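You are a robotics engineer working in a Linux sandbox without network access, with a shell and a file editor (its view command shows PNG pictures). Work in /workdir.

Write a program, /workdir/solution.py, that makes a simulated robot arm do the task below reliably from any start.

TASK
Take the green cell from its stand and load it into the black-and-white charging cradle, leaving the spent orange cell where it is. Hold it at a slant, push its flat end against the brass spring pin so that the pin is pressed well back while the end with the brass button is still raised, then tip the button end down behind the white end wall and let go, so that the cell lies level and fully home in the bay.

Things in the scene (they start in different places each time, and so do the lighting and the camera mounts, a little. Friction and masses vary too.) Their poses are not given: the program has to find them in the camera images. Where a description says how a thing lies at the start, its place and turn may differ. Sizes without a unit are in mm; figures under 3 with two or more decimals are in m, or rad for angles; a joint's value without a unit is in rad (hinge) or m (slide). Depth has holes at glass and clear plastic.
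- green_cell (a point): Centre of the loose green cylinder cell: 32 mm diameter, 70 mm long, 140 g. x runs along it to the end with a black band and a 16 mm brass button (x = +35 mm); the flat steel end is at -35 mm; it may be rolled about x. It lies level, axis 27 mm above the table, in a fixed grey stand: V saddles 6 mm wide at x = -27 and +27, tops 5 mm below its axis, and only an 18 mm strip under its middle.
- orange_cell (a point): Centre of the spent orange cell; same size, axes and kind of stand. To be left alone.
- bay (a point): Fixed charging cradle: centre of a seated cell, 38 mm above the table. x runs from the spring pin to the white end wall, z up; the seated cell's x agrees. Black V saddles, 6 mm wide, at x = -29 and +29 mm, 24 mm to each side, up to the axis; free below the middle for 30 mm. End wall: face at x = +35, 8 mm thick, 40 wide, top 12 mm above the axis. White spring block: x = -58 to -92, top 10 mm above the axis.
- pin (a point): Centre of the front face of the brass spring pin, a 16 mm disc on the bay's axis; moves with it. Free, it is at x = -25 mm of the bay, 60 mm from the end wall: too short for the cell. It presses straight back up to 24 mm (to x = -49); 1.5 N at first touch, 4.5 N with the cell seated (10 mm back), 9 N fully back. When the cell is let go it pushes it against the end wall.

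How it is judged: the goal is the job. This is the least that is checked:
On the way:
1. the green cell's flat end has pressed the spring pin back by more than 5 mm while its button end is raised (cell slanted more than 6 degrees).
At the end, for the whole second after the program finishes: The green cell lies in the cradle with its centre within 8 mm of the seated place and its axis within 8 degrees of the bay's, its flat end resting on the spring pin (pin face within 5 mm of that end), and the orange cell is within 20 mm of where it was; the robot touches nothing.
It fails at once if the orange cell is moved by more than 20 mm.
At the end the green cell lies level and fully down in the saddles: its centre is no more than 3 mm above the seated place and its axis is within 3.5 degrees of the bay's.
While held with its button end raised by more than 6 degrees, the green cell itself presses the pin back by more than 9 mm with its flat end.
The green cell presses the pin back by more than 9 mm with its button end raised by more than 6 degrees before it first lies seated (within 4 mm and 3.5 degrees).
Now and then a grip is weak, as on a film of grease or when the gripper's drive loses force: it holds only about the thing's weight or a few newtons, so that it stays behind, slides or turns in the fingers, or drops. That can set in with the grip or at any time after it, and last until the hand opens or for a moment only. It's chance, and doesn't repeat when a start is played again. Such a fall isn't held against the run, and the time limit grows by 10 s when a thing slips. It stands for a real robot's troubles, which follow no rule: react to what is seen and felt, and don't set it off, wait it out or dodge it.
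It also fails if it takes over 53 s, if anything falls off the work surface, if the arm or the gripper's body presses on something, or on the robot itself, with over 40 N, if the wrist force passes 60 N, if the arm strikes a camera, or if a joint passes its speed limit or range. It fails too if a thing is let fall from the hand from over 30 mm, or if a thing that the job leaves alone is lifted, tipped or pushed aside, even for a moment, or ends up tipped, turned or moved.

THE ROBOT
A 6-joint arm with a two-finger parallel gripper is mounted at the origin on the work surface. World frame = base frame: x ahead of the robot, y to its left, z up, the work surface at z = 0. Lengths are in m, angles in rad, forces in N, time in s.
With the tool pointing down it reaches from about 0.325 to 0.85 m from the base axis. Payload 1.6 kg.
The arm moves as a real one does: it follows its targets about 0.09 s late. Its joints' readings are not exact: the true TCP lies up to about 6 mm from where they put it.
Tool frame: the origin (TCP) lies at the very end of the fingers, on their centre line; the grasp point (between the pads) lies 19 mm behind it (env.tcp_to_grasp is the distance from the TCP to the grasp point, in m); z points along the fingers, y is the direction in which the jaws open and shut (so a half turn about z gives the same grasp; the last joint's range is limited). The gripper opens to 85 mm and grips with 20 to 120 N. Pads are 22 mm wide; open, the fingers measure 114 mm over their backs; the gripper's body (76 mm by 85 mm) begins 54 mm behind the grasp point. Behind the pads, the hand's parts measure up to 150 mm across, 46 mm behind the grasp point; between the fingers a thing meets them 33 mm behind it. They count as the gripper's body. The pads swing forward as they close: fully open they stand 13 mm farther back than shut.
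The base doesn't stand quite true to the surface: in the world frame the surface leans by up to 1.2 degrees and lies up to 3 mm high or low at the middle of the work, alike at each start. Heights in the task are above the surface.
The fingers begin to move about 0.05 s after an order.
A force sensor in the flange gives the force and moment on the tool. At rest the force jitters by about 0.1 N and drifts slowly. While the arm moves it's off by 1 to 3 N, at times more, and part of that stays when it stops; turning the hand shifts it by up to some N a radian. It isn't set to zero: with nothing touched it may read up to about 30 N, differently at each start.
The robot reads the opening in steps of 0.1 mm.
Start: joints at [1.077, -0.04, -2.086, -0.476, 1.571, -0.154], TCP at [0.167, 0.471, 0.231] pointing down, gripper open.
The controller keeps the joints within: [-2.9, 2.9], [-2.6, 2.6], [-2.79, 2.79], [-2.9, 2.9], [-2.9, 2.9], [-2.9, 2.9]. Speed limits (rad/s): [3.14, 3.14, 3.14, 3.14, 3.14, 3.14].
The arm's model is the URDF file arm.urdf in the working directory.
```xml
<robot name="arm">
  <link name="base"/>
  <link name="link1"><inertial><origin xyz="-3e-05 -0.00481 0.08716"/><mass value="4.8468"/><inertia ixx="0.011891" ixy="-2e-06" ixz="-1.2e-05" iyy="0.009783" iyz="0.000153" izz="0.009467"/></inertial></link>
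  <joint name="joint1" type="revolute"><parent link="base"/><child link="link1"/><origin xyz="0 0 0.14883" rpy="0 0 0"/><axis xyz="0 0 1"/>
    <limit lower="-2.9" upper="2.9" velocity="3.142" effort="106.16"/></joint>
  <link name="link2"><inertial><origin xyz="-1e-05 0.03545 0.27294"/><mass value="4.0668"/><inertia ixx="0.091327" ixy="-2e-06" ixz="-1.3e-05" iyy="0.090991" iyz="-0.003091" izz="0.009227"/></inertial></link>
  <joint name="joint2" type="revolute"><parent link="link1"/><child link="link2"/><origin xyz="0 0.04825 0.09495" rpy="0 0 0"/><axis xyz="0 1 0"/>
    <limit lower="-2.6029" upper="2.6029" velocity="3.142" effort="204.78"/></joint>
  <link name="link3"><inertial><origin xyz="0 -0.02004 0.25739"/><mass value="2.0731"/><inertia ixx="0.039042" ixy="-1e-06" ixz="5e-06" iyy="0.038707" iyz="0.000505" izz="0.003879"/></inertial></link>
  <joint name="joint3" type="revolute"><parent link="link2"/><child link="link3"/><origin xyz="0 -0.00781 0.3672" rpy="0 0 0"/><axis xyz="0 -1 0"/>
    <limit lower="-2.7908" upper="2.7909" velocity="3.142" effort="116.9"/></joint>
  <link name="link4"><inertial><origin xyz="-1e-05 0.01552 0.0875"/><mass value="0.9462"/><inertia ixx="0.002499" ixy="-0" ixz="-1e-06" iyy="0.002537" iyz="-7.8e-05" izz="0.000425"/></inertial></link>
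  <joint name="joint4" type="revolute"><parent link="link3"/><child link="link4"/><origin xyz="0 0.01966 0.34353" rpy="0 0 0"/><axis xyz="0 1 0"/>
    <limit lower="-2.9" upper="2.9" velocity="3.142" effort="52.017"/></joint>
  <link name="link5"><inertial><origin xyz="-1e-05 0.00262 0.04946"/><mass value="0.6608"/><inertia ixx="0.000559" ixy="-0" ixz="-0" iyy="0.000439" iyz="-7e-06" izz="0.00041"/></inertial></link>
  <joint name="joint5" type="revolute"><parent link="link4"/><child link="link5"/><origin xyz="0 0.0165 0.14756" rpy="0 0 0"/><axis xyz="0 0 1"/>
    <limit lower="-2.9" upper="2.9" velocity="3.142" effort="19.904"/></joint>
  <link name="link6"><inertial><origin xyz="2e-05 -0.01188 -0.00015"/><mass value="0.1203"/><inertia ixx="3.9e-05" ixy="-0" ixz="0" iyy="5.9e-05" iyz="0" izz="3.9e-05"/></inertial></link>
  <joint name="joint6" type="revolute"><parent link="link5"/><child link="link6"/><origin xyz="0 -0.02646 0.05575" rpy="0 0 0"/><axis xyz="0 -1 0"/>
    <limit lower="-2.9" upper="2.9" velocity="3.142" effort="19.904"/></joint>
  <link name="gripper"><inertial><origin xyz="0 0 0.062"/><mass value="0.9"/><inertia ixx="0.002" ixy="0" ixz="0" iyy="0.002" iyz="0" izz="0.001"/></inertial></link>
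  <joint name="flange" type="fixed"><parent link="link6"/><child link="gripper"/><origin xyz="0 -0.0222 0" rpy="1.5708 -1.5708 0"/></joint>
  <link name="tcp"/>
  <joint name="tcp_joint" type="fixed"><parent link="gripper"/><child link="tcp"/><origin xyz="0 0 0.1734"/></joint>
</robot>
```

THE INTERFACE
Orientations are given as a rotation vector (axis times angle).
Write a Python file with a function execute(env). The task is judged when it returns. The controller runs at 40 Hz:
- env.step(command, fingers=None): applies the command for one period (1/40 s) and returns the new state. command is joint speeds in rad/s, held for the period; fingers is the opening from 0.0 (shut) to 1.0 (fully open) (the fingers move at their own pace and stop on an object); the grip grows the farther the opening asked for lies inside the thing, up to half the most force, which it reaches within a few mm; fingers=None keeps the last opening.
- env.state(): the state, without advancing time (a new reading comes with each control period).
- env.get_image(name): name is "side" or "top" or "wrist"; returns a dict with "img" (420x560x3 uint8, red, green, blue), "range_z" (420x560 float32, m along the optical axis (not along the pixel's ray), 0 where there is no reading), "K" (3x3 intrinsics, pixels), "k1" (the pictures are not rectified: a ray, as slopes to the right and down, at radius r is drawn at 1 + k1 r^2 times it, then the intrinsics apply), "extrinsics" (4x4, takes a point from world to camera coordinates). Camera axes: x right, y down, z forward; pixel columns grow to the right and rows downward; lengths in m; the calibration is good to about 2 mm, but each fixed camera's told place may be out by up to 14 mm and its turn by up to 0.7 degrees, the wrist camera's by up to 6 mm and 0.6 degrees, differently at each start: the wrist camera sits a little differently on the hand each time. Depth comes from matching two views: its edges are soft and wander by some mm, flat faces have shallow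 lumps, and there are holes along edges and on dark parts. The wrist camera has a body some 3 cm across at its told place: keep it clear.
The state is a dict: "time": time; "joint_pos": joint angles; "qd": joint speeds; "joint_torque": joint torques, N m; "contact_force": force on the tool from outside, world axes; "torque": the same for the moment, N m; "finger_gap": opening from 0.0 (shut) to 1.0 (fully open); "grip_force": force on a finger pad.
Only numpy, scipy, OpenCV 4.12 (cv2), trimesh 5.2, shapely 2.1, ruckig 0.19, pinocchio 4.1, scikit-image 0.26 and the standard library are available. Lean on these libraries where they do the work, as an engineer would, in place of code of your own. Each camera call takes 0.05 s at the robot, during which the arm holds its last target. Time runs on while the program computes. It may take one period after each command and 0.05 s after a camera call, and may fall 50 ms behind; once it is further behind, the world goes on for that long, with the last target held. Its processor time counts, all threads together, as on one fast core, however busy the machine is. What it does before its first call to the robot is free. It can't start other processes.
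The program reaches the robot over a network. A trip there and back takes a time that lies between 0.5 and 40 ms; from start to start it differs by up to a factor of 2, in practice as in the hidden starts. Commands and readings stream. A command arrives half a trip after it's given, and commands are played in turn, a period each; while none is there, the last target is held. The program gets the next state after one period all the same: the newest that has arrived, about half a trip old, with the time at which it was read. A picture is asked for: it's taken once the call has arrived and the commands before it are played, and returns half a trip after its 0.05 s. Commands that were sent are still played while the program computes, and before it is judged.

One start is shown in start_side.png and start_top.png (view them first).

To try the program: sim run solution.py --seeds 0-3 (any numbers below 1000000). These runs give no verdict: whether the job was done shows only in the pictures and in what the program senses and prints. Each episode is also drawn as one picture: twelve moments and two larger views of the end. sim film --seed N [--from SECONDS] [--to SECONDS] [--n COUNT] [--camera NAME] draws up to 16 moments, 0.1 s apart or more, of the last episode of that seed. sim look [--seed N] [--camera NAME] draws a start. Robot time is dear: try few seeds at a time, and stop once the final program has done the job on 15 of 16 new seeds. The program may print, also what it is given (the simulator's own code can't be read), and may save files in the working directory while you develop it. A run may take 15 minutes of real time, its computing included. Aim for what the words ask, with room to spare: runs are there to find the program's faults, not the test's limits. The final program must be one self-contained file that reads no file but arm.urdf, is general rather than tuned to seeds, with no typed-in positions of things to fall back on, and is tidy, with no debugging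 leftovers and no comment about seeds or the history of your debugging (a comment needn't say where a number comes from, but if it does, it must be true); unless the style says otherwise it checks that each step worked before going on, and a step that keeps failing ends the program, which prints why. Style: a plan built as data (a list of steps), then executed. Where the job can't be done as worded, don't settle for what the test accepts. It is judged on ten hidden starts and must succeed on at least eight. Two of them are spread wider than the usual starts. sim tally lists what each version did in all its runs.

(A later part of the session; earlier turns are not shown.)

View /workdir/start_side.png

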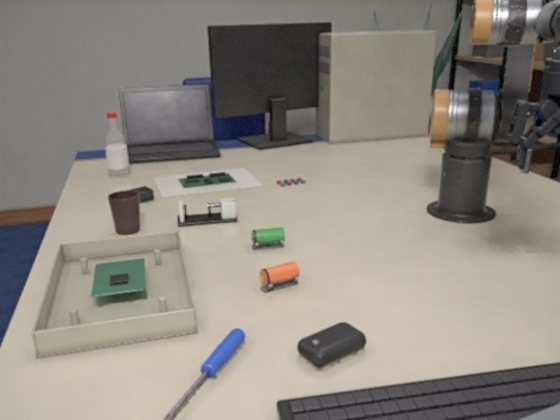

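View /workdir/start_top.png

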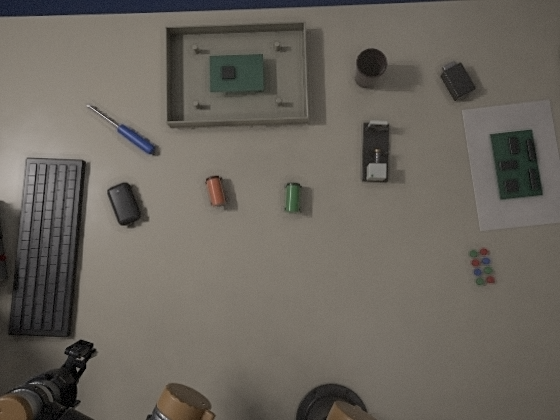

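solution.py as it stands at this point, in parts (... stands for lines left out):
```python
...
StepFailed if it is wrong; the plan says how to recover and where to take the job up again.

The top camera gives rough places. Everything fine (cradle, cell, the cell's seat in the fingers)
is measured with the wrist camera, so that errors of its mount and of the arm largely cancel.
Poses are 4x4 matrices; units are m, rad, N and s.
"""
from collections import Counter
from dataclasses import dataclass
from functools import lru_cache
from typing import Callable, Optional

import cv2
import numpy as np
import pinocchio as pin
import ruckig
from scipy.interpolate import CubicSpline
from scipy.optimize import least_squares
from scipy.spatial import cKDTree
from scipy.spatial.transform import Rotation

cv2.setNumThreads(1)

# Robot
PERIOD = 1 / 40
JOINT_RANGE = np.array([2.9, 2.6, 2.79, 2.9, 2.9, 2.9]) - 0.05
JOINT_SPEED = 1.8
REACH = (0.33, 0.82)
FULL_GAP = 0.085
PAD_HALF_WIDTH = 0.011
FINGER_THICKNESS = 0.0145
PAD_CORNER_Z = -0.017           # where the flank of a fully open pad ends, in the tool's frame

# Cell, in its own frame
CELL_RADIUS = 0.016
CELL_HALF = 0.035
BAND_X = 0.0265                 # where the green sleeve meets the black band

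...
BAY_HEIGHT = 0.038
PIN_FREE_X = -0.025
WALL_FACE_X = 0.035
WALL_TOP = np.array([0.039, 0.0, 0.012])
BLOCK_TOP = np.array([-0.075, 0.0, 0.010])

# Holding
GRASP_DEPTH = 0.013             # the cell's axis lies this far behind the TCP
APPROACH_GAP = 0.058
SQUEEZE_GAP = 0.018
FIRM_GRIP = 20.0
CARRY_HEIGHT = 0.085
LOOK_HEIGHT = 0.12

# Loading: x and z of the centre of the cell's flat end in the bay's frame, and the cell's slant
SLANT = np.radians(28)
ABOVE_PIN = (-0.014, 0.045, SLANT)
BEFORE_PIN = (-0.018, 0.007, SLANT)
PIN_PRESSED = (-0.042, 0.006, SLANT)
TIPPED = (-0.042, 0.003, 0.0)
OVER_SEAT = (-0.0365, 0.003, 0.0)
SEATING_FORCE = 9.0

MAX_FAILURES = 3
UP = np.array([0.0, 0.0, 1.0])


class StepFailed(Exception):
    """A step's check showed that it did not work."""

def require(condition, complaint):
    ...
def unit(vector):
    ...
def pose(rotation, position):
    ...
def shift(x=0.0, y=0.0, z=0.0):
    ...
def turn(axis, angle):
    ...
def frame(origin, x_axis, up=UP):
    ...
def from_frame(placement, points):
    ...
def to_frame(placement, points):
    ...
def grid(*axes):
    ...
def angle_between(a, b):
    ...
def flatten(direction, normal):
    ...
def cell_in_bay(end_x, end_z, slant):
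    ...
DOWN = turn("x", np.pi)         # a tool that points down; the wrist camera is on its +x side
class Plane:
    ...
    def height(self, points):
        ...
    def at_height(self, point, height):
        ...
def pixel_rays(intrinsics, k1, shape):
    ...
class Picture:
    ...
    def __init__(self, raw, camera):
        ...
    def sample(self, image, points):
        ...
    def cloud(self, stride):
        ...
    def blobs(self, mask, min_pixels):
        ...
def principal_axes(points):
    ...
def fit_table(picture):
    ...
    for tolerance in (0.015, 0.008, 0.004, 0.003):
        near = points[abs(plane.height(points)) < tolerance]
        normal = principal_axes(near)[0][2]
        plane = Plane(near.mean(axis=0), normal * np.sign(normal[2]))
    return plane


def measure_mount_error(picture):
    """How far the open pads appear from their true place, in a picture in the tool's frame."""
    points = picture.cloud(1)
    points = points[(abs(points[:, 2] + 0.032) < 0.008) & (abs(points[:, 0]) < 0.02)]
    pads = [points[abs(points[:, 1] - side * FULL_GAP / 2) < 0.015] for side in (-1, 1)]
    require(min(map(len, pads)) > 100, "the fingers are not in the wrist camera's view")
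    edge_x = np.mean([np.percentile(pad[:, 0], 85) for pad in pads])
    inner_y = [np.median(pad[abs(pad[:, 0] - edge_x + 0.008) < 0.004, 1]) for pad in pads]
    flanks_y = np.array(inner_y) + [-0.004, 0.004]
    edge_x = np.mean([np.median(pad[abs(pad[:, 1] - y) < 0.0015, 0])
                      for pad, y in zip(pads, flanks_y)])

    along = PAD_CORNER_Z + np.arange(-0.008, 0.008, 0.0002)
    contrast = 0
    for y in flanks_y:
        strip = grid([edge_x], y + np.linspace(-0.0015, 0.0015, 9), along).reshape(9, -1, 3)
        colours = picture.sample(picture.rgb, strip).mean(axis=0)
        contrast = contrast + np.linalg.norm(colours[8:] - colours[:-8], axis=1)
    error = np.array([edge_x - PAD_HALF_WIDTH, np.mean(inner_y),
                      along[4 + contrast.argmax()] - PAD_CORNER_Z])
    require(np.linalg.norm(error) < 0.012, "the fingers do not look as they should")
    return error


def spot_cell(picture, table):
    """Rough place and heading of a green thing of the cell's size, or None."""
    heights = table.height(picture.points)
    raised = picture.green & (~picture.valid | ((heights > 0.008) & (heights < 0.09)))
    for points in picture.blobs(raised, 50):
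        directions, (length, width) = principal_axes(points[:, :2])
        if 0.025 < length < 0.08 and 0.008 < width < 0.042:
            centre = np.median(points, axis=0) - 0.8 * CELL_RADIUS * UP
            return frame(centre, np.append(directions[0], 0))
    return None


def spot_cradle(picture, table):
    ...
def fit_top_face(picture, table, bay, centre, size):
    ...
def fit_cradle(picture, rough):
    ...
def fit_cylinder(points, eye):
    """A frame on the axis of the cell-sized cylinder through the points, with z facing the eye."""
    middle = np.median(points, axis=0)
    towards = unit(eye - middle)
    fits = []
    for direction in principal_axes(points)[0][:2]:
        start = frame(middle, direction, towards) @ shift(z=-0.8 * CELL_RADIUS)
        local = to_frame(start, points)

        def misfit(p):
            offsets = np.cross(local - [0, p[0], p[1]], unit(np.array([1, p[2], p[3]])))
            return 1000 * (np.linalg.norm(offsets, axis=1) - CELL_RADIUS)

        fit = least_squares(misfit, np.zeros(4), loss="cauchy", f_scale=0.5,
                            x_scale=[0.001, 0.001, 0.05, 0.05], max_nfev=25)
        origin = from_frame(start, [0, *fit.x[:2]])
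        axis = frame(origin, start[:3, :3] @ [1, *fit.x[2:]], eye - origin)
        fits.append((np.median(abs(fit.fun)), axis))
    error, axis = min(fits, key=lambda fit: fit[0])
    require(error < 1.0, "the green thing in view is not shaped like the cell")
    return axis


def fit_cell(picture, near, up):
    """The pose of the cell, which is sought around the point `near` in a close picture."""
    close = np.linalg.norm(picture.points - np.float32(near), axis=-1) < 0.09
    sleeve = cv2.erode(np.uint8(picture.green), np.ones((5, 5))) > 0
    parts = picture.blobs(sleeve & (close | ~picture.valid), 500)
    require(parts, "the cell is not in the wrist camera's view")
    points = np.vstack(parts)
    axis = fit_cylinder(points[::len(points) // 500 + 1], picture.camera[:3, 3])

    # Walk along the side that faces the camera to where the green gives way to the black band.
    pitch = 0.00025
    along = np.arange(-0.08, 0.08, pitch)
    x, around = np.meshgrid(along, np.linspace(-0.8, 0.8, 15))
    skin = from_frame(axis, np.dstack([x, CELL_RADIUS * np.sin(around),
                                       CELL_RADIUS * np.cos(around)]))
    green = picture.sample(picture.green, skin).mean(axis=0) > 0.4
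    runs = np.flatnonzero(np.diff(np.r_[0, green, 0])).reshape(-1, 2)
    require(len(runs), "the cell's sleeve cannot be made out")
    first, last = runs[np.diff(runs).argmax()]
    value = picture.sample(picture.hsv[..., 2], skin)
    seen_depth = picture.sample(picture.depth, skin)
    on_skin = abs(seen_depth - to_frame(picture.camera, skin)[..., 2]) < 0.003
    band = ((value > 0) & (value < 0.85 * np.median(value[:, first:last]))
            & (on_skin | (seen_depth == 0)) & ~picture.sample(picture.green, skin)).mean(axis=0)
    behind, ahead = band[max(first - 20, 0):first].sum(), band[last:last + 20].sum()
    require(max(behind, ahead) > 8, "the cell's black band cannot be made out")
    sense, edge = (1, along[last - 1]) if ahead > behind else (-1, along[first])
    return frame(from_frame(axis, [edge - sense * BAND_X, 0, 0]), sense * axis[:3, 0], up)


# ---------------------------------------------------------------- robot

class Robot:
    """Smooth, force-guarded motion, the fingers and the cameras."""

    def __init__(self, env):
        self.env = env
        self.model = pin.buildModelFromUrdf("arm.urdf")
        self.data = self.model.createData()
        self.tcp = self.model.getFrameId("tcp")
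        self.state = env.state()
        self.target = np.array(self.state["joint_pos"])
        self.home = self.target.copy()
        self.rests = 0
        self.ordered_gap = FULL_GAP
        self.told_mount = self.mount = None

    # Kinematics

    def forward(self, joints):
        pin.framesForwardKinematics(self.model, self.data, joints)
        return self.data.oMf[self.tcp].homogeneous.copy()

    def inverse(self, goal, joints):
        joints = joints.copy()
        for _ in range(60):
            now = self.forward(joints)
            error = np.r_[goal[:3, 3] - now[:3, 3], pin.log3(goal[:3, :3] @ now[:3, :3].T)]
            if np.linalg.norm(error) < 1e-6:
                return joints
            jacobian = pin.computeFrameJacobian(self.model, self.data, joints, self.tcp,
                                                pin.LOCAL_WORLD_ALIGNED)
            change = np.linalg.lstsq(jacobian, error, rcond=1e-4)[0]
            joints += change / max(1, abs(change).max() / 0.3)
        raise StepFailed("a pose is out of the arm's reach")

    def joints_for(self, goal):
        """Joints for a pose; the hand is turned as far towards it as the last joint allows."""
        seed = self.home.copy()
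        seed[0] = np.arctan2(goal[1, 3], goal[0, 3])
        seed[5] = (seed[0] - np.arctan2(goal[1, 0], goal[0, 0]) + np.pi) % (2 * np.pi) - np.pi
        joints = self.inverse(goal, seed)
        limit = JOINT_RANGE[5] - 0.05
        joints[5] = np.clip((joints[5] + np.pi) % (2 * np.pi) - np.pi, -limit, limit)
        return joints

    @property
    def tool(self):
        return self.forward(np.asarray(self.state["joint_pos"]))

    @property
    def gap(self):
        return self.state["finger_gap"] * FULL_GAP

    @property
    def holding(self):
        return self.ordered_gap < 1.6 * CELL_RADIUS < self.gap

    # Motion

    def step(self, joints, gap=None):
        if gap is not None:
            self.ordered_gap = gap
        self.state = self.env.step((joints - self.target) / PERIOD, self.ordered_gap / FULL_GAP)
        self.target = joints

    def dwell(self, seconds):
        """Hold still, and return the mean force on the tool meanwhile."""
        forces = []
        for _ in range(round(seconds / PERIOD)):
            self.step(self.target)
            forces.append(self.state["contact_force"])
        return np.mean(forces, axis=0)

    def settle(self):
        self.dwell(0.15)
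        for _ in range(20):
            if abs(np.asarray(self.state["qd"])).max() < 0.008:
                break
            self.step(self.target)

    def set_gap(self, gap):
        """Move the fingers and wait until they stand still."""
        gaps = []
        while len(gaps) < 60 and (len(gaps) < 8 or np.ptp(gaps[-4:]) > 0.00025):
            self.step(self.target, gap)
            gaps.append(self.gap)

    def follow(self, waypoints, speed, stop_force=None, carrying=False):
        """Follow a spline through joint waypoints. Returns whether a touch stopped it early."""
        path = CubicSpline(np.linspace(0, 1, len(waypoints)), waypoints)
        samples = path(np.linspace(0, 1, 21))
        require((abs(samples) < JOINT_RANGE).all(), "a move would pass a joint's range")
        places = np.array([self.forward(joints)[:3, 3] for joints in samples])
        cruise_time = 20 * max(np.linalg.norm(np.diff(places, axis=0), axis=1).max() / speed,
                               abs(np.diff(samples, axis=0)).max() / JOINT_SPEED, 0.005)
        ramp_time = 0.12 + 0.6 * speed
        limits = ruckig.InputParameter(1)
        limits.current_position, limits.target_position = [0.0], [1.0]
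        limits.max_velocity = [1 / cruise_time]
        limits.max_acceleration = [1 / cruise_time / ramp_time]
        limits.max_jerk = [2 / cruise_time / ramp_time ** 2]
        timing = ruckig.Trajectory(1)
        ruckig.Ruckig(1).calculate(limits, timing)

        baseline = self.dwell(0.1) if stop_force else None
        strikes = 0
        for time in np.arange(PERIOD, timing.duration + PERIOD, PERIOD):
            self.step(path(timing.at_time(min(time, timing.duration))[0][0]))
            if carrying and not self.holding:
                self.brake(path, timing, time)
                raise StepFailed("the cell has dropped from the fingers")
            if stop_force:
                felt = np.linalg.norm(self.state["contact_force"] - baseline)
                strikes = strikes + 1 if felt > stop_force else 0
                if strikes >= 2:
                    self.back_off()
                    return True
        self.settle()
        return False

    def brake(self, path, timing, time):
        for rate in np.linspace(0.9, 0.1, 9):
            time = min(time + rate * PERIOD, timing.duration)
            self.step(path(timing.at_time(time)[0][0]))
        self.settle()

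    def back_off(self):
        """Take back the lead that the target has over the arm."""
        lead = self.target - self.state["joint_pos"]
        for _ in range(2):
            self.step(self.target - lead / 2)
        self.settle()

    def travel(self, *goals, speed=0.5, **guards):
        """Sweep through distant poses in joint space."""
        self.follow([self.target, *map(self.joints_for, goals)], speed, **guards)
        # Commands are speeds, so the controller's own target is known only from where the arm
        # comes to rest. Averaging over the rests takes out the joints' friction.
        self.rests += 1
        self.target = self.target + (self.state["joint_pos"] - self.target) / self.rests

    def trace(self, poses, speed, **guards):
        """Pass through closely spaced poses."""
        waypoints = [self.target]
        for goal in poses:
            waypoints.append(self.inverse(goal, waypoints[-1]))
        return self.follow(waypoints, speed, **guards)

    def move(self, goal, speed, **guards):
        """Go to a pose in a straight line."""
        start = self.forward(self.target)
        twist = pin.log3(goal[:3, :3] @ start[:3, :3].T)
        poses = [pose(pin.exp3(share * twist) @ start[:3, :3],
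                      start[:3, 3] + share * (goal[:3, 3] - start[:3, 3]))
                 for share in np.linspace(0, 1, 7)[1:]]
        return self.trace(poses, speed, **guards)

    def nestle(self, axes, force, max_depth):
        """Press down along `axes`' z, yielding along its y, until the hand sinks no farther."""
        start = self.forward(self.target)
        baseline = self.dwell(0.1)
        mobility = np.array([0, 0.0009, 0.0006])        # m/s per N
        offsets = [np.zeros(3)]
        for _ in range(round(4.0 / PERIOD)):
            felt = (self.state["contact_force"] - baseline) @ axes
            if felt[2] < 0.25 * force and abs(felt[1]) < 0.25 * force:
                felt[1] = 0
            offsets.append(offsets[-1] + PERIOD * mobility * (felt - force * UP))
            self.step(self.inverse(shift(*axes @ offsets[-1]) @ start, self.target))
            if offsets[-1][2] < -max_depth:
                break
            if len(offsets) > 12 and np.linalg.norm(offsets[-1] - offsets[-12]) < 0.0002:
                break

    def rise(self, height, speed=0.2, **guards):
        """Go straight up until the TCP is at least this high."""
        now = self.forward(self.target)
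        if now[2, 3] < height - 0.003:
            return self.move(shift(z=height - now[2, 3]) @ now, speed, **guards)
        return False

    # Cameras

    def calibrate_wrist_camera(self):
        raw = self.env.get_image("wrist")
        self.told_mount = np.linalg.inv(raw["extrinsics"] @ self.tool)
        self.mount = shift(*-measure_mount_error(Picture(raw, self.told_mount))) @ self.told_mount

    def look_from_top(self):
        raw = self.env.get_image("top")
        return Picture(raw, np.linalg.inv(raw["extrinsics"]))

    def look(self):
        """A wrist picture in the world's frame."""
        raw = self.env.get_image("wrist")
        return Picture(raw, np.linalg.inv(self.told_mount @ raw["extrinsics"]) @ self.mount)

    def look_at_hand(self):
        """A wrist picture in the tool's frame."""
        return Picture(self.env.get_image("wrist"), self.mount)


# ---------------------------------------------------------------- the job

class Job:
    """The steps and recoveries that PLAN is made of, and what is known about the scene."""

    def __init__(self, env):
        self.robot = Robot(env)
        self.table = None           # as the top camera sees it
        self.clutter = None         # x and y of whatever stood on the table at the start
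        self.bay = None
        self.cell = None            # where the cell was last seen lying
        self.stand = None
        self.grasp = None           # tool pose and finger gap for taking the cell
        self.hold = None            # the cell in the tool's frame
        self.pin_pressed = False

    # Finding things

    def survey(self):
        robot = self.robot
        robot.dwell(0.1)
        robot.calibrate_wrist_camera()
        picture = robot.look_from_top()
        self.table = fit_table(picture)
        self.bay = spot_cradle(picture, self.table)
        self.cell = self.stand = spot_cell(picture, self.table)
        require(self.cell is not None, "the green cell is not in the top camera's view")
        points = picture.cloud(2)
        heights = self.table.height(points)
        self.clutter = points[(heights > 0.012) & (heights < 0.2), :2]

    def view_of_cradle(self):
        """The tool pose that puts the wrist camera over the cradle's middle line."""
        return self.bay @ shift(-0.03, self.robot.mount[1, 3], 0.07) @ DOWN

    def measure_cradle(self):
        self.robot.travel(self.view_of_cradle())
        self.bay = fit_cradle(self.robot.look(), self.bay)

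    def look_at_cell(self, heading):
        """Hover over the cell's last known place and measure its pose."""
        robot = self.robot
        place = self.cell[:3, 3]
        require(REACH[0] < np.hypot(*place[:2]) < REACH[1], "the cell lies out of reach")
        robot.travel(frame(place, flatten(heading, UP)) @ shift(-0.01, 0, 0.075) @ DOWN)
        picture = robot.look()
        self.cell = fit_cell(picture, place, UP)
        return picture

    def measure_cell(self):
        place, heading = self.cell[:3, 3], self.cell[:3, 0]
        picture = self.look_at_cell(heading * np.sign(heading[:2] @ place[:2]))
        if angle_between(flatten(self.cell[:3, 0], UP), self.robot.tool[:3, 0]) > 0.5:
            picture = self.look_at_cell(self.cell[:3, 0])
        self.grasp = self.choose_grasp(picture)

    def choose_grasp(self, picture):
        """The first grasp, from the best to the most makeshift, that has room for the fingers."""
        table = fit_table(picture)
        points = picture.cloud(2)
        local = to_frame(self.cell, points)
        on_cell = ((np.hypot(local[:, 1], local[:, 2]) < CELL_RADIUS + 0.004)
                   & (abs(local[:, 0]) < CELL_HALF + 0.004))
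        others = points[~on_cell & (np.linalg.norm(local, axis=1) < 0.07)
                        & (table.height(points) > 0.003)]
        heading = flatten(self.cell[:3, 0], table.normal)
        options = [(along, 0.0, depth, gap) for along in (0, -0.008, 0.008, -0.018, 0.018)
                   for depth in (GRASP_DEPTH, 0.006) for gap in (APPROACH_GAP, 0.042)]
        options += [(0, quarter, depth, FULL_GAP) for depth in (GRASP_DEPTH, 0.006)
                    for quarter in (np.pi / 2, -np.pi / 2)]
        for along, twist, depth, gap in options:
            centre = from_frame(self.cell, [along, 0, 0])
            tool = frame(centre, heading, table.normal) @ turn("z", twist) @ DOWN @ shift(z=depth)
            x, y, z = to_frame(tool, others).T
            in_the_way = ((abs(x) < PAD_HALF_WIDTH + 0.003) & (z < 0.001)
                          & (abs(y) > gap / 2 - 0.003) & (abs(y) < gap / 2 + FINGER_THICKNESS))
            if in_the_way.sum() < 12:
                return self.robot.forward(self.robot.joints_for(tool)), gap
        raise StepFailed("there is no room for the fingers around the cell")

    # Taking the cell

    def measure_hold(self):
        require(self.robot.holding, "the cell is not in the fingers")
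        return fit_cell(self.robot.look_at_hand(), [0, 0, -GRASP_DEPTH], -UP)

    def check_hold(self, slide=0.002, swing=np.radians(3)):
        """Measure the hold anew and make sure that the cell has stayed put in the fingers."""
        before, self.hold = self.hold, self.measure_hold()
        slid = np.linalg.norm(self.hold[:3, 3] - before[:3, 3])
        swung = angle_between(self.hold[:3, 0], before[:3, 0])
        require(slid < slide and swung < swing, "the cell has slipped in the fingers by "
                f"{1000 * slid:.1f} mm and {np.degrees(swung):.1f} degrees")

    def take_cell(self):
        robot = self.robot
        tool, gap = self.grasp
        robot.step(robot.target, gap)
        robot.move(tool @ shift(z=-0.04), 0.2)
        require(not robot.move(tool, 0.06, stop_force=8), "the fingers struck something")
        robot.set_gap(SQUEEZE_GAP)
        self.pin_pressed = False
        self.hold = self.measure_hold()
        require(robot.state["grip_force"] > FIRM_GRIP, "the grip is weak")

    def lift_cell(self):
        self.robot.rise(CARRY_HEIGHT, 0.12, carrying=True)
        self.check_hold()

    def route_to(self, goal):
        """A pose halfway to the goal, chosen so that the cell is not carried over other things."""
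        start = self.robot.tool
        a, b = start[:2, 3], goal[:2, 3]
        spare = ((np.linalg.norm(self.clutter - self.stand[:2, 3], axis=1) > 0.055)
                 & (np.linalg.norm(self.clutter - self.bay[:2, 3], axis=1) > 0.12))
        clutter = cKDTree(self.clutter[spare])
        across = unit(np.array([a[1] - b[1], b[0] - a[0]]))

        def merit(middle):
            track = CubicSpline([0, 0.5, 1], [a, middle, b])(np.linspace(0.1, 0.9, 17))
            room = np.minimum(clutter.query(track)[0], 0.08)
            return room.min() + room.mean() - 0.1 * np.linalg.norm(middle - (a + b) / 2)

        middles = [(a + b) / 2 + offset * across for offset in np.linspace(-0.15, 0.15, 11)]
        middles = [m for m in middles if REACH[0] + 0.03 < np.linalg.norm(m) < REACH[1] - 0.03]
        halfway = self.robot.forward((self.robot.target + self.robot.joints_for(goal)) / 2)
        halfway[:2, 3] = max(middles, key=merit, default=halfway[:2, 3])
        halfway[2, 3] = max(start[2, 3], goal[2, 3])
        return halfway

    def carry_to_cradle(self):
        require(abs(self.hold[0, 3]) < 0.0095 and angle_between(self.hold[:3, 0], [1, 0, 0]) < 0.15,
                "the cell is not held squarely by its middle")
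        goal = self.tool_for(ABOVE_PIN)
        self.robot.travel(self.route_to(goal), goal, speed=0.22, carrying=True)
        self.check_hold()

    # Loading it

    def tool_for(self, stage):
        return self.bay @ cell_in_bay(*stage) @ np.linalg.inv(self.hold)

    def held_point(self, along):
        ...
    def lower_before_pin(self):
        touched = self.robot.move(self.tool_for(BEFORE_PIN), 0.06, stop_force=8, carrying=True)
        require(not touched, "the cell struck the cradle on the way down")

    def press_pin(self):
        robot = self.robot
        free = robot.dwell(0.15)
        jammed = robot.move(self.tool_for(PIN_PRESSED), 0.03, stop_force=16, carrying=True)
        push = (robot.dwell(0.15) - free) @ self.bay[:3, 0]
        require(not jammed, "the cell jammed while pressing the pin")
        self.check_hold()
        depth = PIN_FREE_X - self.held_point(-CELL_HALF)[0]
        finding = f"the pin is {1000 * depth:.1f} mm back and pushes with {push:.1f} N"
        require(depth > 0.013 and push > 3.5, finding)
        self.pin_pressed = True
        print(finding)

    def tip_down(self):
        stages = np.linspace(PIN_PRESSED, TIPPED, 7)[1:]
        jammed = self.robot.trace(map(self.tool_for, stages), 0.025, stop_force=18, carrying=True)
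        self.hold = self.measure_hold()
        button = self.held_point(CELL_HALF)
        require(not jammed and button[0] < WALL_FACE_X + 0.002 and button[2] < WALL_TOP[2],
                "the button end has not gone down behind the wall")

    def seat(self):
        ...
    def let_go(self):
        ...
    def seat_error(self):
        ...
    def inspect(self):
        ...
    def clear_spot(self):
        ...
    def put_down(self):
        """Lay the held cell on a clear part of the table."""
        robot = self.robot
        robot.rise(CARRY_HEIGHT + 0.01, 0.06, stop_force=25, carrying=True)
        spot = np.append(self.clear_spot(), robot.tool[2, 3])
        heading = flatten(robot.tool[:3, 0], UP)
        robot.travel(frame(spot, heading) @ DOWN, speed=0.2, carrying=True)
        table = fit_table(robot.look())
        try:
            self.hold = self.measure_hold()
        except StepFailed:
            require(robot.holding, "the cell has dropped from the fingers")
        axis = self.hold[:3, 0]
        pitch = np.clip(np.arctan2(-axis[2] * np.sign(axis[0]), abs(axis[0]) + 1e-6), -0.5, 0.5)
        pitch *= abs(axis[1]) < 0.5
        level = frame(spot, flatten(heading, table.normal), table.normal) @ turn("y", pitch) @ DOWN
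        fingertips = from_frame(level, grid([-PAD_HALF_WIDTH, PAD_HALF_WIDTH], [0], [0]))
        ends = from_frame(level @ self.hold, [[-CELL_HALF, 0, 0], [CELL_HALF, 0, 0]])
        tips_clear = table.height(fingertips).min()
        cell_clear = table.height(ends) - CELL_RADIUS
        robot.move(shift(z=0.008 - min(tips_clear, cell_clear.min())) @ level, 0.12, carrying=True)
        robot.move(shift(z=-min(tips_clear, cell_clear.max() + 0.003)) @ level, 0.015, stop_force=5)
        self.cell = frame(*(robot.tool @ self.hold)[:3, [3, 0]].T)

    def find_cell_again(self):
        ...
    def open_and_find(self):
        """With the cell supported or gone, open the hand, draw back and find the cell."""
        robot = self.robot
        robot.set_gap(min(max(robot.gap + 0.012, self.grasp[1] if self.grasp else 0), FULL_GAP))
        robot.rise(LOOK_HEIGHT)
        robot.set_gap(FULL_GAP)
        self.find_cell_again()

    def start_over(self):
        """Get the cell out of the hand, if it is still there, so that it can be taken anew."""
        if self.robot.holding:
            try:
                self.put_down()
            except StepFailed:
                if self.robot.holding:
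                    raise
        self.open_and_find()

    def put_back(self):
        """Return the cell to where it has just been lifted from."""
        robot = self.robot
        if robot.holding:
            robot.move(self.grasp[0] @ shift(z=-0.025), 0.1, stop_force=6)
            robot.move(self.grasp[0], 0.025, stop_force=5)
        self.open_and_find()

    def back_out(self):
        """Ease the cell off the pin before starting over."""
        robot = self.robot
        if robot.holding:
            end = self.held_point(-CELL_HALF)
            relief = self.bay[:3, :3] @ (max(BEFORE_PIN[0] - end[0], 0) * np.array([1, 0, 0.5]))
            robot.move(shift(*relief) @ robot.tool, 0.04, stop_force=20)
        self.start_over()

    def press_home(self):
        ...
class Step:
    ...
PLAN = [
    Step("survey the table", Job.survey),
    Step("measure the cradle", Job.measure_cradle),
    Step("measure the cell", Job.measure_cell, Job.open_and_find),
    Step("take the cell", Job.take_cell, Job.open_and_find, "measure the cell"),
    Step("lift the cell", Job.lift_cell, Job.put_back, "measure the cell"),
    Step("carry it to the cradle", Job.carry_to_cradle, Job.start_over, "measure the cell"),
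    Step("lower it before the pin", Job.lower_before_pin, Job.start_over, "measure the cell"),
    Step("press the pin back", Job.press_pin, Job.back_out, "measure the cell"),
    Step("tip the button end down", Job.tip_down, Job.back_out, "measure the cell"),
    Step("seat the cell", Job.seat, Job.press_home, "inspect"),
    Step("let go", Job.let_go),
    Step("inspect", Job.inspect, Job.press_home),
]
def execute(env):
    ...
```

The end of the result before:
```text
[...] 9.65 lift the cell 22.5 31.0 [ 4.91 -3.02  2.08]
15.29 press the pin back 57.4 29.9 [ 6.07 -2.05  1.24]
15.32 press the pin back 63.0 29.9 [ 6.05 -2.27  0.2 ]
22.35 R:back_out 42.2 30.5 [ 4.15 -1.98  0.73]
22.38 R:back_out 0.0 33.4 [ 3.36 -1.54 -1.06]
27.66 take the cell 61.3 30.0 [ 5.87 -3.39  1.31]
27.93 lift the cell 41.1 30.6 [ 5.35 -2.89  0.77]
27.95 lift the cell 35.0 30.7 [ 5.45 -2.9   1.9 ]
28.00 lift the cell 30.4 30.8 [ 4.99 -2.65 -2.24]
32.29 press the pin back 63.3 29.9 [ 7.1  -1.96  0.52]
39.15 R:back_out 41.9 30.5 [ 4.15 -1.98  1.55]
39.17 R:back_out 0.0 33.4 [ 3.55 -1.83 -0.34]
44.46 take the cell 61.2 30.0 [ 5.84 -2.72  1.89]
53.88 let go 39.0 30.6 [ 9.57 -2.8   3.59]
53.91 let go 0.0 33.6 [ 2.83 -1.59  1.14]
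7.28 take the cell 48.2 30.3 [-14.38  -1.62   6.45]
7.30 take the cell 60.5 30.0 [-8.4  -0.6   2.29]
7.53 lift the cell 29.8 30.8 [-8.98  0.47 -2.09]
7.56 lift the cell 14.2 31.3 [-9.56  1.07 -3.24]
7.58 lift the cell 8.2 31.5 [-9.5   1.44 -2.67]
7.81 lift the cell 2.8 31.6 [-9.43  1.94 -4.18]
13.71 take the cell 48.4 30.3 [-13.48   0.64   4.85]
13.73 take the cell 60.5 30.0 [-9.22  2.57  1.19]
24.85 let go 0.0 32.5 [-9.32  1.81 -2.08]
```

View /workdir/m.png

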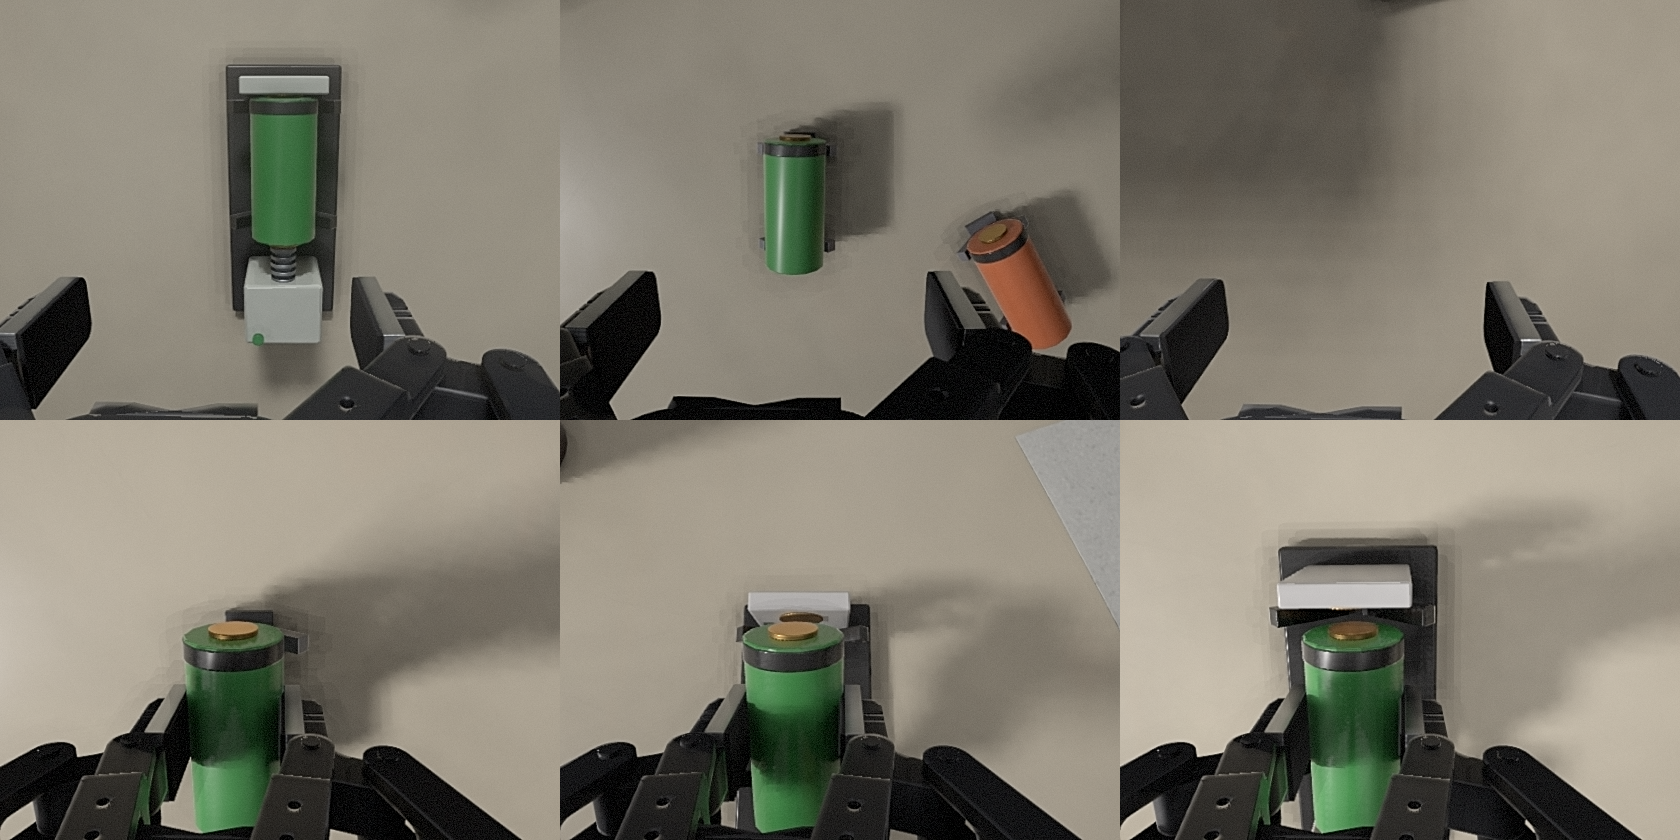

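```bash
cd /workdir; python3 - <<'E'
s=open('solution.py').read()
def rep(a,b):
    global s
    assert s.count(a)==1,a
    s=s.replace(a,b)
a=s.index('def measure_mount_error');b=s.index('def spot_cell')
s=s[:a]+'''def measure_mount_error(picture):
    """How far the open pads appear from their true place, in a picture in the tool's frame."""
    eye = picture.camera[:3, 3]
    points = picture.cloud(1)
    points = points[(abs(points[:, 2] - OPEN_TIP_Z + 0.018) < 0.008) & (abs(points[:, 0]) < 0.02)]
    error = np.zeros(3)
    outwards = np.arange(-0.010, 0.010, 0.0001)
    for _ in range(2):
        # The dark outline of each pad's tip gives y, and the outlines' spacing gives z.
        edges = []
        for side in (-1, 1):
            across = error[1] + side * (FULL_GAP / 2 + outwards)
            strip = grid(error[0] + np.linspace(-0.005, 0.005, 21), across, [OPEN_TIP_Z])
            value = picture.sample(picture.hsv[..., 2], strip.reshape(21, -1, 3)).mean(axis=0)
            edges.append(across[gaussian_filter1d(value, 4, order=1).argmin()])
        scale = FULL_GAP / (edges[1] - edges[0])
        error[1:] = eye[1:] + scale * ([np.mean(edges), OPEN_TIP_Z] - eye[1:]) - [0, OPEN_TIP_Z]
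        # The depth of the pads' flanks, which face the camera, gives x.
        flanks = points[abs(abs(points[:, 1] - error[1]) - FULL_GAP / 2 - 0.004) < 0.0015]
        require(len(flanks) > 30, "the fingers are not in the wrist camera's view")
        error[0] = np.median(flanks[:, 0]) - PAD_HALF_WIDTH
    require(np.linalg.norm(error) < 0.012, "the fingers do not look as they should")
    return error


'''+s[b:]
rep("PAD_CORNER_Z = -0.017           # where the flank of a fully open pad ends, in the tool's frame","OPEN_TIP_Z = -0.013             # tips of the fully open fingers, in the tool's frame")
rep("from scipy.optimize","from scipy.ndimage import gaussian_filter1d\nfrom scipy.optimize")
rep('''        fits.append((np.median(abs(fit.fun)), axis))''','''        fits.append((np.median(abs(fit.fun)), axis @ shift(to_frame(axis, middle)[0])))''')
open('solution.py','w').write(s)
E
cat > dev/k8.py <<'E'
import pickle,glob,sys,time;sys.path.insert(0,'.');from solution import *
np.set_printoptions(precision=2,suppress=True,linewidth=170);inv=np.linalg.inv
for f in sorted(glob.glob('data/run*'))[int(sys.argv[1]):]:
    d=pickle.load(open(f,'rb'));o=[]
    for n,c,raw,st in d['pics']:
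        if c=='wrist' and st['finger_gap']>.99 and len(o)<5:
            try:o.append(measure_mount_error(Picture(raw,d['told']))*1e3)
            except StepFailed as e:o.append(e)
    print(f[-12:],*o)
E
python3 dev/k8.py 0
```

```text
20532306.pkl [-3.25 -3.53 -2.25] [-3.23 -4.24 -0.91] [-3.27 -3.53 -2.25] [-3.07 -3.53 -2.25]
13145154.pkl [-4.14  2.25 -3.27] [-4.2   2.32 -3.41] [-4.12  2.35 -3.41] [-4.17  2.32 -3.41]
39418660.pkl [-5.17  1.47 -0.46] [-5.11  1.44 -0.61] [-5.19  1.37 -0.46] [-5.2   1.37 -0.46]
06389523.pkl [-3.22 -3.53 -2.25] [-3.26 -3.58 -2.1 ] [-3.17 -3.53 -2.25] [-3.22 -3.53 -2.25] [-3.15 -3.56 -2.39]
79748720.pkl [0.44 0.56 3.12] [0.41 0.53 2.96] [0.36 0.53 2.96] [0.4  0.49 3.28] [0.34 0.53 2.96]
29272064.pkl [-0.36  0.68 -3.99] [-0.34  0.68 -3.99] [-0.34  0.65 -4.13] [-0.41  0.68 -3.99] [-0.31  0.65 -4.13]
```

```bash
cd /workdir; python3 - <<'E'
s=open('solution.py').read()
def rep(a,b,n=1):
    global s
    assert s.count(a)==n,(a,s.count(a))
    s=s.replace(a,b)
rep("FIRM_GRIP = 20.0","FIRM_GRIP = 45.0                # a sound grip reads about 60 N")
rep("MAX_FAILURES = 3","MAX_FAILURES = 4")
rep('''stop_force=None, carrying=False):
        """Follow a spline through joint waypoints. Returns whether a touch stopped it early."""''','''stop_force=None, min_grip=None):
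        """Follow a spline through joint waypoints.

        Returns whether a touch of `stop_force` ended it early. Given `min_grip`, it brakes and
        fails if the cell leaves the fingers or the grip falls below that force.
        """''')
rep('''            if carrying and not self.holding:
                self.brake(path, timing, time)
                raise StepFailed("the cell has dropped from the fingers")
''','''            if min_grip is not None and not self.grips(min_grip):
                self.brake(path, timing, time)
                raise StepFailed("the grip has weakened" if self.holding else "the cell has dropped")
''')
rep('''    # Motion

''','''    def grips(self, force):
        return self.holding and self.state["grip_force"] >= force

    # Motion

''')
a=s.index('    def check_hold');b=s.index('    def take_cell')
s=s[:a]+'''    def check_hold(self):
        """Measure the hold anew, and make sure that the cell can be loaded with it."""
        self.hold = self.measure_hold()
        require(self.robot.grips(FIRM_GRIP), "the grip is weak")
        along, _, depth = self.hold[:3, 3]
        askew = angle_between(self.hold[:3, 0], [1, 0, 0])
        require(-0.010 < along < 0.005 and -0.024 < depth < -0.004 and askew < np.radians(8),
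                f"the cell sits badly in the fingers: {1000 * along:.0f} mm off its middle, "
                f"{-1000 * depth:.0f} mm from the tips, {np.degrees(askew):.0f} degrees askew")

'''+s[b:]
rep('''        self.hold = self.measure_hold()
        require(robot.state["grip_force"] > FIRM_GRIP, "the grip is weak")
''','''        self.hold = self.measure_hold()
        require(robot.grips(FIRM_GRIP), "the grip is weak")
''')
rep('''        self.robot.rise(CARRY_HEIGHT, 0.12, carrying=True)
        self.check_hold()
''','''        self.robot.rise(CARRY_HEIGHT, 0.12, min_grip=FIRM_GRIP)
''')
rep('''        """A pose halfway to the goal, chosen so that the cell is not carried over other things."""
        start = self.robot.tool
        a, b = start[:2, 3], goal[:2, 3]
''','''        """Poses that lead to the goal, chosen so that the cell is not carried over other things."""
        start = self.robot.tool
        a, b = start[:2, 3], goal[:2, 3]
        if np.linalg.norm(b - a) < 0.1:
            return [goal]
''')
rep("        return halfway\n","        return [halfway, goal]\n")
a=s.index('        require(abs(self.hold[0, 3]) < 0.0095');b=s.index('    # Loading it')
s=s[:a]+'''        self.check_hold()
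        self.robot.travel(*self.route_to(self.tool_for(ABOVE_PIN)), speed=0.22, min_grip=FIRM_GRIP)
        self.check_hold()

'''+s[b:]
rep("0.06, stop_force=8, carrying=True)","0.06, stop_force=8, min_grip=FIRM_GRIP)")
rep("stop_force=16, carrying=True)","stop_force=16, min_grip=FIRM_GRIP)")
s=s.replace("carrying=True","min_grip=0")
rep("for along in (0, -0.008, 0.008, -0.018, 0.018)","for along in (0.002, 0.008, -0.004, 0.018, -0.018)")
rep('''        robot.rise(CARRY_HEIGHT + 0.01, 0.06, stop_force=25, min_grip=0)
        spot =''','''        spot =''')
rep('''        require(robot.holding, "the cell has dropped from the fingers")''','''        require(robot.holding, "the cell has dropped")''')
a=s.index('    def start_over');b=s.index('    def put_back')
s=s[:a]+'''    def start_over(self):
        """Go on with the hold if it proves sound; otherwise get the cell out of the hand."""
        robot = self.robot
        with suppress(StepFailed):
            robot.rise(CARRY_HEIGHT, 0.08, stop_force=25, min_grip=0)
            self.check_hold()
            return "carry it to the cradle"
        try:
            if robot.holding:
                self.put_down()
        except StepFailed:
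            if robot.holding:
                raise
        return self.open_and_find()

'''+s[b:]
rep("from dataclasses","from contextlib import suppress\nfrom dataclasses")
rep('''            robot.move(self.grasp[0] @ shift(z=-0.025), 0.1, stop_force=6)
            robot.move(self.grasp[0], 0.025, stop_force=5)
''','''            robot.move(self.grasp[0], 0.035, stop_force=5)
''')
rep('''0.04, stop_force=20)
        self.start_over()''','''0.04, stop_force=20)
        return self.start_over()''')
open('solution.py','w').write(s)
E
cat > dev/faults.py <<'E'

# test-only: interfere with the finger order once, to exercise the recoveries
def make_fault(step,delay,gap,dur):
    st={'t':None,'done':False}
    def fault(rec,f):
        t=rec.env.state()['time']
        if st['done']:return f
        if st['t'] is None and rec.name.startswith(step) and t-rec.t0>delay:st['t']=t;print('   >> injected',step,gap)
        if st['t'] is None:return f
        if t-st['t']>dur or f>.3:st['done']=True;return f
        return gap/85
    return fault
E
mk(){ cat solution.py dev/harness.py dev/faults.py > dev/$1.py; echo "FAULT=make_fault($2)" >> dev/$1.py; }
mk f1 "'carry',1.2,45,.25"; mk f2 "'press',0.9,45,.25"
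sim run dev/f1.py --seeds 5-6; sim run dev/f2.py --seeds 7
```

```text
seed 5: ran (31.41 s, 0.15 s of it while the program computed)
  peaks (forces smoothed over 0.04 s; joint_speed as a share of its limit): {'wrist_N': 3.86, 'joint_speed': 0.58}
  printed:
      0.1 survey the tab gap 85.0 grip 0 F [  3.  -10.1  -2. ] 
      2.5 measure the cr gap 85.0 grip 0 F [  7.6 -10.7  -1.7] 
      3.9 measure the ce gap 85.0 grip 0 F [  8.5 -12.5  -2.1] 
      6.4 take the cell  gap 30.1 grip 60 F [  8.3 -11.5   1.4] hold [ -3.   -0.3 -13.1] [0.1 0.2] end [-134.5  220.3  -11.1] ax [-17.1  -0.1]
      7.0 lift the cell  gap 31.5 grip 7 F [  8.4 -11.4  -3.2] hold [ -3.   -0.3 -13.1] [0.1 0.2] end [-135.1  220.5   -2.8] ax [-17.1  -0.1]
    7.0 s: 'lift the cell' failed: the grip has weakened
      9.9 R:put_back     gap 85.0 grip 0 F [  8.4 -11.3  -1.6] 
     10.8 measure the ce gap 85.0 grip 0 F [  8.4 -12.2  -1.5] 
     13.3 take the cell  gap 30.1 grip 59 F [  8.9 -11.8   0.9] hold [ -3.   -0.2 -13.2] [-0.   0.2] end [-135.3  220.7  -11.2] ax [-17.5  -0.1]
     14.5 lift the cell  gap 30.1 grip 59 F [  8.  -11.6  -3.4] hold [ -3.   -0.2 -13.2] [-0.   0.2] end [-138.   220.7   63. ] ax [-17.3  -0.2]
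       >> injected carry 45
     16.3 carry it to th gap 18.1 grip 0 F [  4.9 -11.   -1.6] 
    16.3 s: 'carry it to the cradle' failed: the cell has dropped
     18.3 R:start_over   gap 85.0 grip 0 F [  4.5 -11.   -2.3] 
     20.0 measure the ce gap 85.0 grip 0 F [  8.  -14.9  -1.9] 
    20.0 s: 'measure the cell' failed: the green thing in view is not shaped like the cell
     20.7 R:open_and_fin gap 85.0 grip 0 F [  7.7 -14.9  -2. ] 
     23.2 measure the ce gap 85.0 grip 0 F [  3.  -10.6  -2.2] 
    23.2 s: 'measure the cell' failed: the green thing in view is not shaped like the cell
     24.0 R:open_and_fin gap 85.0 grip 0 F [  3.2 -10.7  -2.4] 
     26.6 measure the ce gap 85.0 grip 0 F [  7.8 -14.9  -2.1] 
    26.6 s: 'measure the cell' failed: the green thing in view is not shaped like the cell
     27.4 R:open_and_fin gap 85.0 grip 0 F [  7.7 -15.   -1.9] 
     29.9 measure the ce gap 85.0 grip 0 F [  2.9 -10.5  -1.5] 
    29.9 s: 'measure the cell' failed: the green thing in view is not shaped like the cell
    giving up: 'measure the cell' has failed 4 times
    data/run_1799214549751310208.pkl
seed 6: ran (42.22 s, 0.07 s of it while the program computed)
  peaks (forces smoothed over 0.04 s; joint_speed as a share of its limit): {'wrist_N': 8.89, 'joint_speed': 0.58}
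  printed:
      0.1 survey the tab gap 85.0 grip 0 F [-5.  11.4  1.4] 
      3.0 measure the cr gap 85.0 grip 0 F [-2.1  6.9  1.4] 
      4.7 measure the ce gap 85.0 grip 0 F [-2.7  5.9  1.5] 
      7.2 take the cell  gap 30.0 grip 60 F [-2.5  5.6  5. ] hold [ -2.2  -0.  -12.5] [-0.5  0.4] end [-152.3  401.5  -13.7] ax [-4.  -0.3]
      8.4 lift the cell  gap 30.0 grip 60 F [-2.5  6.3 -0.5] hold [ -2.2  -0.  -12.5] [-0.5  0.4] end [-154.6  401.4   61.7] ax [-4.  -0.4]
       >> injected carry 45
     10.2 carry it to th gap 18.4 grip 0 F [-2.3  7.1  3. ] 
    10.2 s: 'carry it to the cradle' failed: the cell has dropped
     12.0 R:start_over   gap 85.0 grip 0 F [-2.2  6.   2.8] 
     13.2 measure the ce gap 85.0 grip 0 F [-2.6  5.8  0.9] 
    13.2 s: 'measure the cell' failed: there is no room for the fingers around the cell
     14.6 R:open_and_fin gap 85.0 grip 0 F [-2.8  6.   1. ] 
     15.5 measure the ce gap 85.0 grip 0 F [-2.2  6.3  1.9] 
     18.6 take the cell  gap 67.6 grip 68 F [-6.3 11.7  6.8] hold [-0.7  0.4 -5.2] [57.3  0. ] end [-87.6  51.5 -22.8] ax [-5.5  0.2]
     19.8 lift the cell  gap 67.6 grip 67 F [-6.5 11.3  0.3] hold [-0.7  0.4 -5.2] [57.3  0. ] end [-90.5  51.8  54.6] ax [-5.5 -0.1]
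     19.8 carry it to th gap 67.6 grip 67 F [-6.5 11.3  0.3] hold [-0.6  0.2 -5. ] [57.3  0.1] end [-90.6  52.   54.5] ax [-5.8 -0.1]
    19.8 s: 'carry it to the cradle' failed: the cell sits badly in the fingers: -1 mm off its middle, 5 mm from the tips, 90 degrees askew
     25.1 R:start_over   gap 85.0 grip 0 F [-6.4 11.6  1.3] 
     26.9 measure the ce gap 85.0 grip 0 F [-2.4  6.2  2.1] 
     29.3 take the cell  gap 30.0 grip 61 F [-2.5  5.7  4.3] hold [ -2.   -0.  -12.9] [-0.6  0.2] end [-95.8 126.9 -23.1] ax [-5.6 -0.1]
     30.6 lift the cell  gap 30.0 grip 60 F [-2.7  6.2  0.1] hold [ -2.   -0.  -12.9] [-0.6  0.2] end [-98.2 126.9  62.1] ax [-5.6 -0.2]
     31.9 carry it to th gap 30.0 grip 60 F [-2.9  6.7  2.1] hold [ -2.    0.1 -12.9] [-0.2  0.1] end [-14.2  -0.4  45.6] ax [-0.1 27.8]
     33.1 lower it befor gap 30.0 grip 60 F [-2.1  6.4  2.2] hold [ -2.    0.1 -12.9] [-0.2  0.1] end [-18.1   0.    6.8] ax [ 0. 28.]
    the pin is 16.0 mm back and pushes with 7.4 N
     34.7 press the pin  gap 30.0 grip 60 F [4.9 7.9 5.1] hold [ -1.9  -0.  -12.9] [-0.4 -0.1] end [-41.    1.6   6.6] ax [ 0.2 28.4]
     36.2 tip the button gap 30.0 grip 61 F [4.2 6.6 1.5] hold [ -2.    0.1 -13. ] [-1.2  0.1] end [-42.   -0.3   3.1] ax [0.9 0. ]
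     38.7 seat the cell  gap 30.0 grip 61 F [-0.4  6.2  9.1] hold [ -2.    0.1 -13. ] [-1.2  0.1] end [-35.7  -0.1  -0.4] ax [0.1 0.3]
     40.0 let go         gap 58.0 grip 0 F [-2.2  6.5  1.2] 
    the cell lies [ 0.9  0.3 -0.5] mm and 0.2 degrees from the seated pose
     40.8 inspect        gap 85.0 grip 0 F [-2.2  6.5  0.8] 
    40.8 s: the cell is loaded
    data/run_1799214565300217790.pkl
seed 5 drawn, picture: /workdir/pics/film_15_5.png
seed 6 drawn, picture: /workdir/pics/film_15_6.png
2 run
seed 7: ran (45.13 s, 0.07 s of it while the program computed)
  peaks (forces smoothed over 0.04 s; joint_speed as a share of its limit): {'wrist_N': 50.1, 'joint_speed': 0.5}
  printed:
      0.1 survey the tab gap 85.0 grip 0 F [ 4.2 -7.7  1.1] 
      2.9 measure the cr gap 85.0 grip 0 F [  4.2 -10.7   1.6] 
      4.7 measure the ce gap 85.0 grip 0 F [  4.6 -10.3   0.9] 
      7.2 take the cell  gap 30.0 grip 60 F [  5.7 -11.2   4.8] hold [ -1.6   0.  -12.8] [0.6 0. ] end [-158.6  444.7  -12.9] ax [29.3 -0.1]
      7.9 lift the cell  gap 31.7 grip 3 F [ 4.7 -9.9  0.9] hold [ -1.6   0.  -12.8] [0.6 0. ] end [-159.3  444.6   -2.3] ax [29.4 -0.2]
    7.9 s: 'lift the cell' failed: the grip has weakened
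     10.8 R:put_back     gap 85.0 grip 0 F [ 4.3 -9.9  0.5] 
     11.7 measure the ce gap 85.0 grip 0 F [  5.2 -11.    1.5] 
     14.3 take the cell  gap 30.0 grip 60 F [  5.  -11.3   4.5] hold [ -1.2   0.  -13.1] [-0.1  0.1] end [-158.3  444.6  -12.8] ax [29.8 -0.2]
     15.5 lift the cell  gap 30.0 grip 60 F [  4.6 -10.1  -0.6] hold [ -1.2   0.  -13.1] [-0.1  0.1] end [-160.9  444.2   63.1] ax [29.9 -0.3]
     18.4 carry it to th gap 30.0 grip 60 F [  2.5 -11.5   0.6] hold [ -1.2   0.1 -13.1] [-0.1 -0.1] end [-13.9  -1.4  45.4] ax [ 0.5 28.1]
     19.6 lower it befor gap 30.0 grip 60 F [  2.5 -11.1  -0.1] hold [ -1.2   0.1 -13.1] [-0.1 -0.1] end [-18.1   0.5   6.7] ax [ 0. 28.]
       >> injected press 45
     21.0 press the pin  gap 30.9 grip 58 F [  2.1 -11.2   3.5] hold [ -1.2   0.1 -13.1] [-0.1 -0.1] end [-41.2   0.1   5.9] ax [ 0. 28.]
    21.0 s: 'press the pin back' failed: the grip has weakened
     28.8 R:back_out     gap 85.0 grip 0 F [  4.  -11.5   0.9] 
     29.7 measure the ce gap 85.0 grip 0 F [  3.5 -11.6   1. ] 
     32.2 take the cell  gap 30.0 grip 61 F [  4.2 -11.2   4.9] hold [ -1.6   0.1 -13. ] [0.3 0.3] end [-43.1 117.1 -22.1] ax [ 1.7 -0.2]
     33.4 lift the cell  gap 30.0 grip 60 F [  4.4 -11.4  -0.4] hold [ -1.6   0.1 -13. ] [0.3 0.3] end [-45.7 116.2  63.1] ax [ 1.7 -0.4]
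     34.7 carry it to th gap 30.0 grip 60 F [  2.4 -11.2   0.3] hold [ -1.5   0.1 -13. ] [0.3 0. ] end [-13.6  -0.5  45.9] ax [ 0.3 28.1]
     35.9 lower it befor gap 30.0 grip 60 F [  2.6 -11.5   0.4] hold [ -1.5   0.1 -13. ] [0.3 0. ] end [-18.2   0.3   6.6] ax [ 0. 28.]
    the pin is 16.2 mm back and pushes with 7.5 N
     37.5 press the pin  gap 30.0 grip 60 F [ 10.  -12.1   2.3] hold [ -1.4   0.1 -12.9] [ 0.6 -0.1] end [-41.2   1.    6.4] ax [-0.2 28.3]
     39.0 tip the button gap 30.0 grip 60 F [ 10.8 -11.6   1.2] hold [ -1.3  -0.  -13. ] [ 0.4 -0. ] end [-41.9   1.3   2.7] ax [0.2 0.1]
     41.4 seat the cell  gap 30.0 grip 61 F [  6.2 -11.8   8.8] hold [ -1.3  -0.  -13. ] [ 0.4 -0. ] end [-35.7  -0.   -0.7] ax [0.  0.3]
     42.6 let go         gap 58.0 grip 0 F [  3.8 -11.5   0.5] 
    the cell lies [ 0.5  0.1 -0.8] mm and 0.4 degrees from the seated pose
     43.7 inspect        gap 85.0 grip 0 F [  3.5 -11.3  -0. ] 
    43.7 s: the cell is loaded
    data/run_1799214669070525451.pkl
seed 7 drawn, picture: /workdir/pics/film_16_7.png
1 run
```

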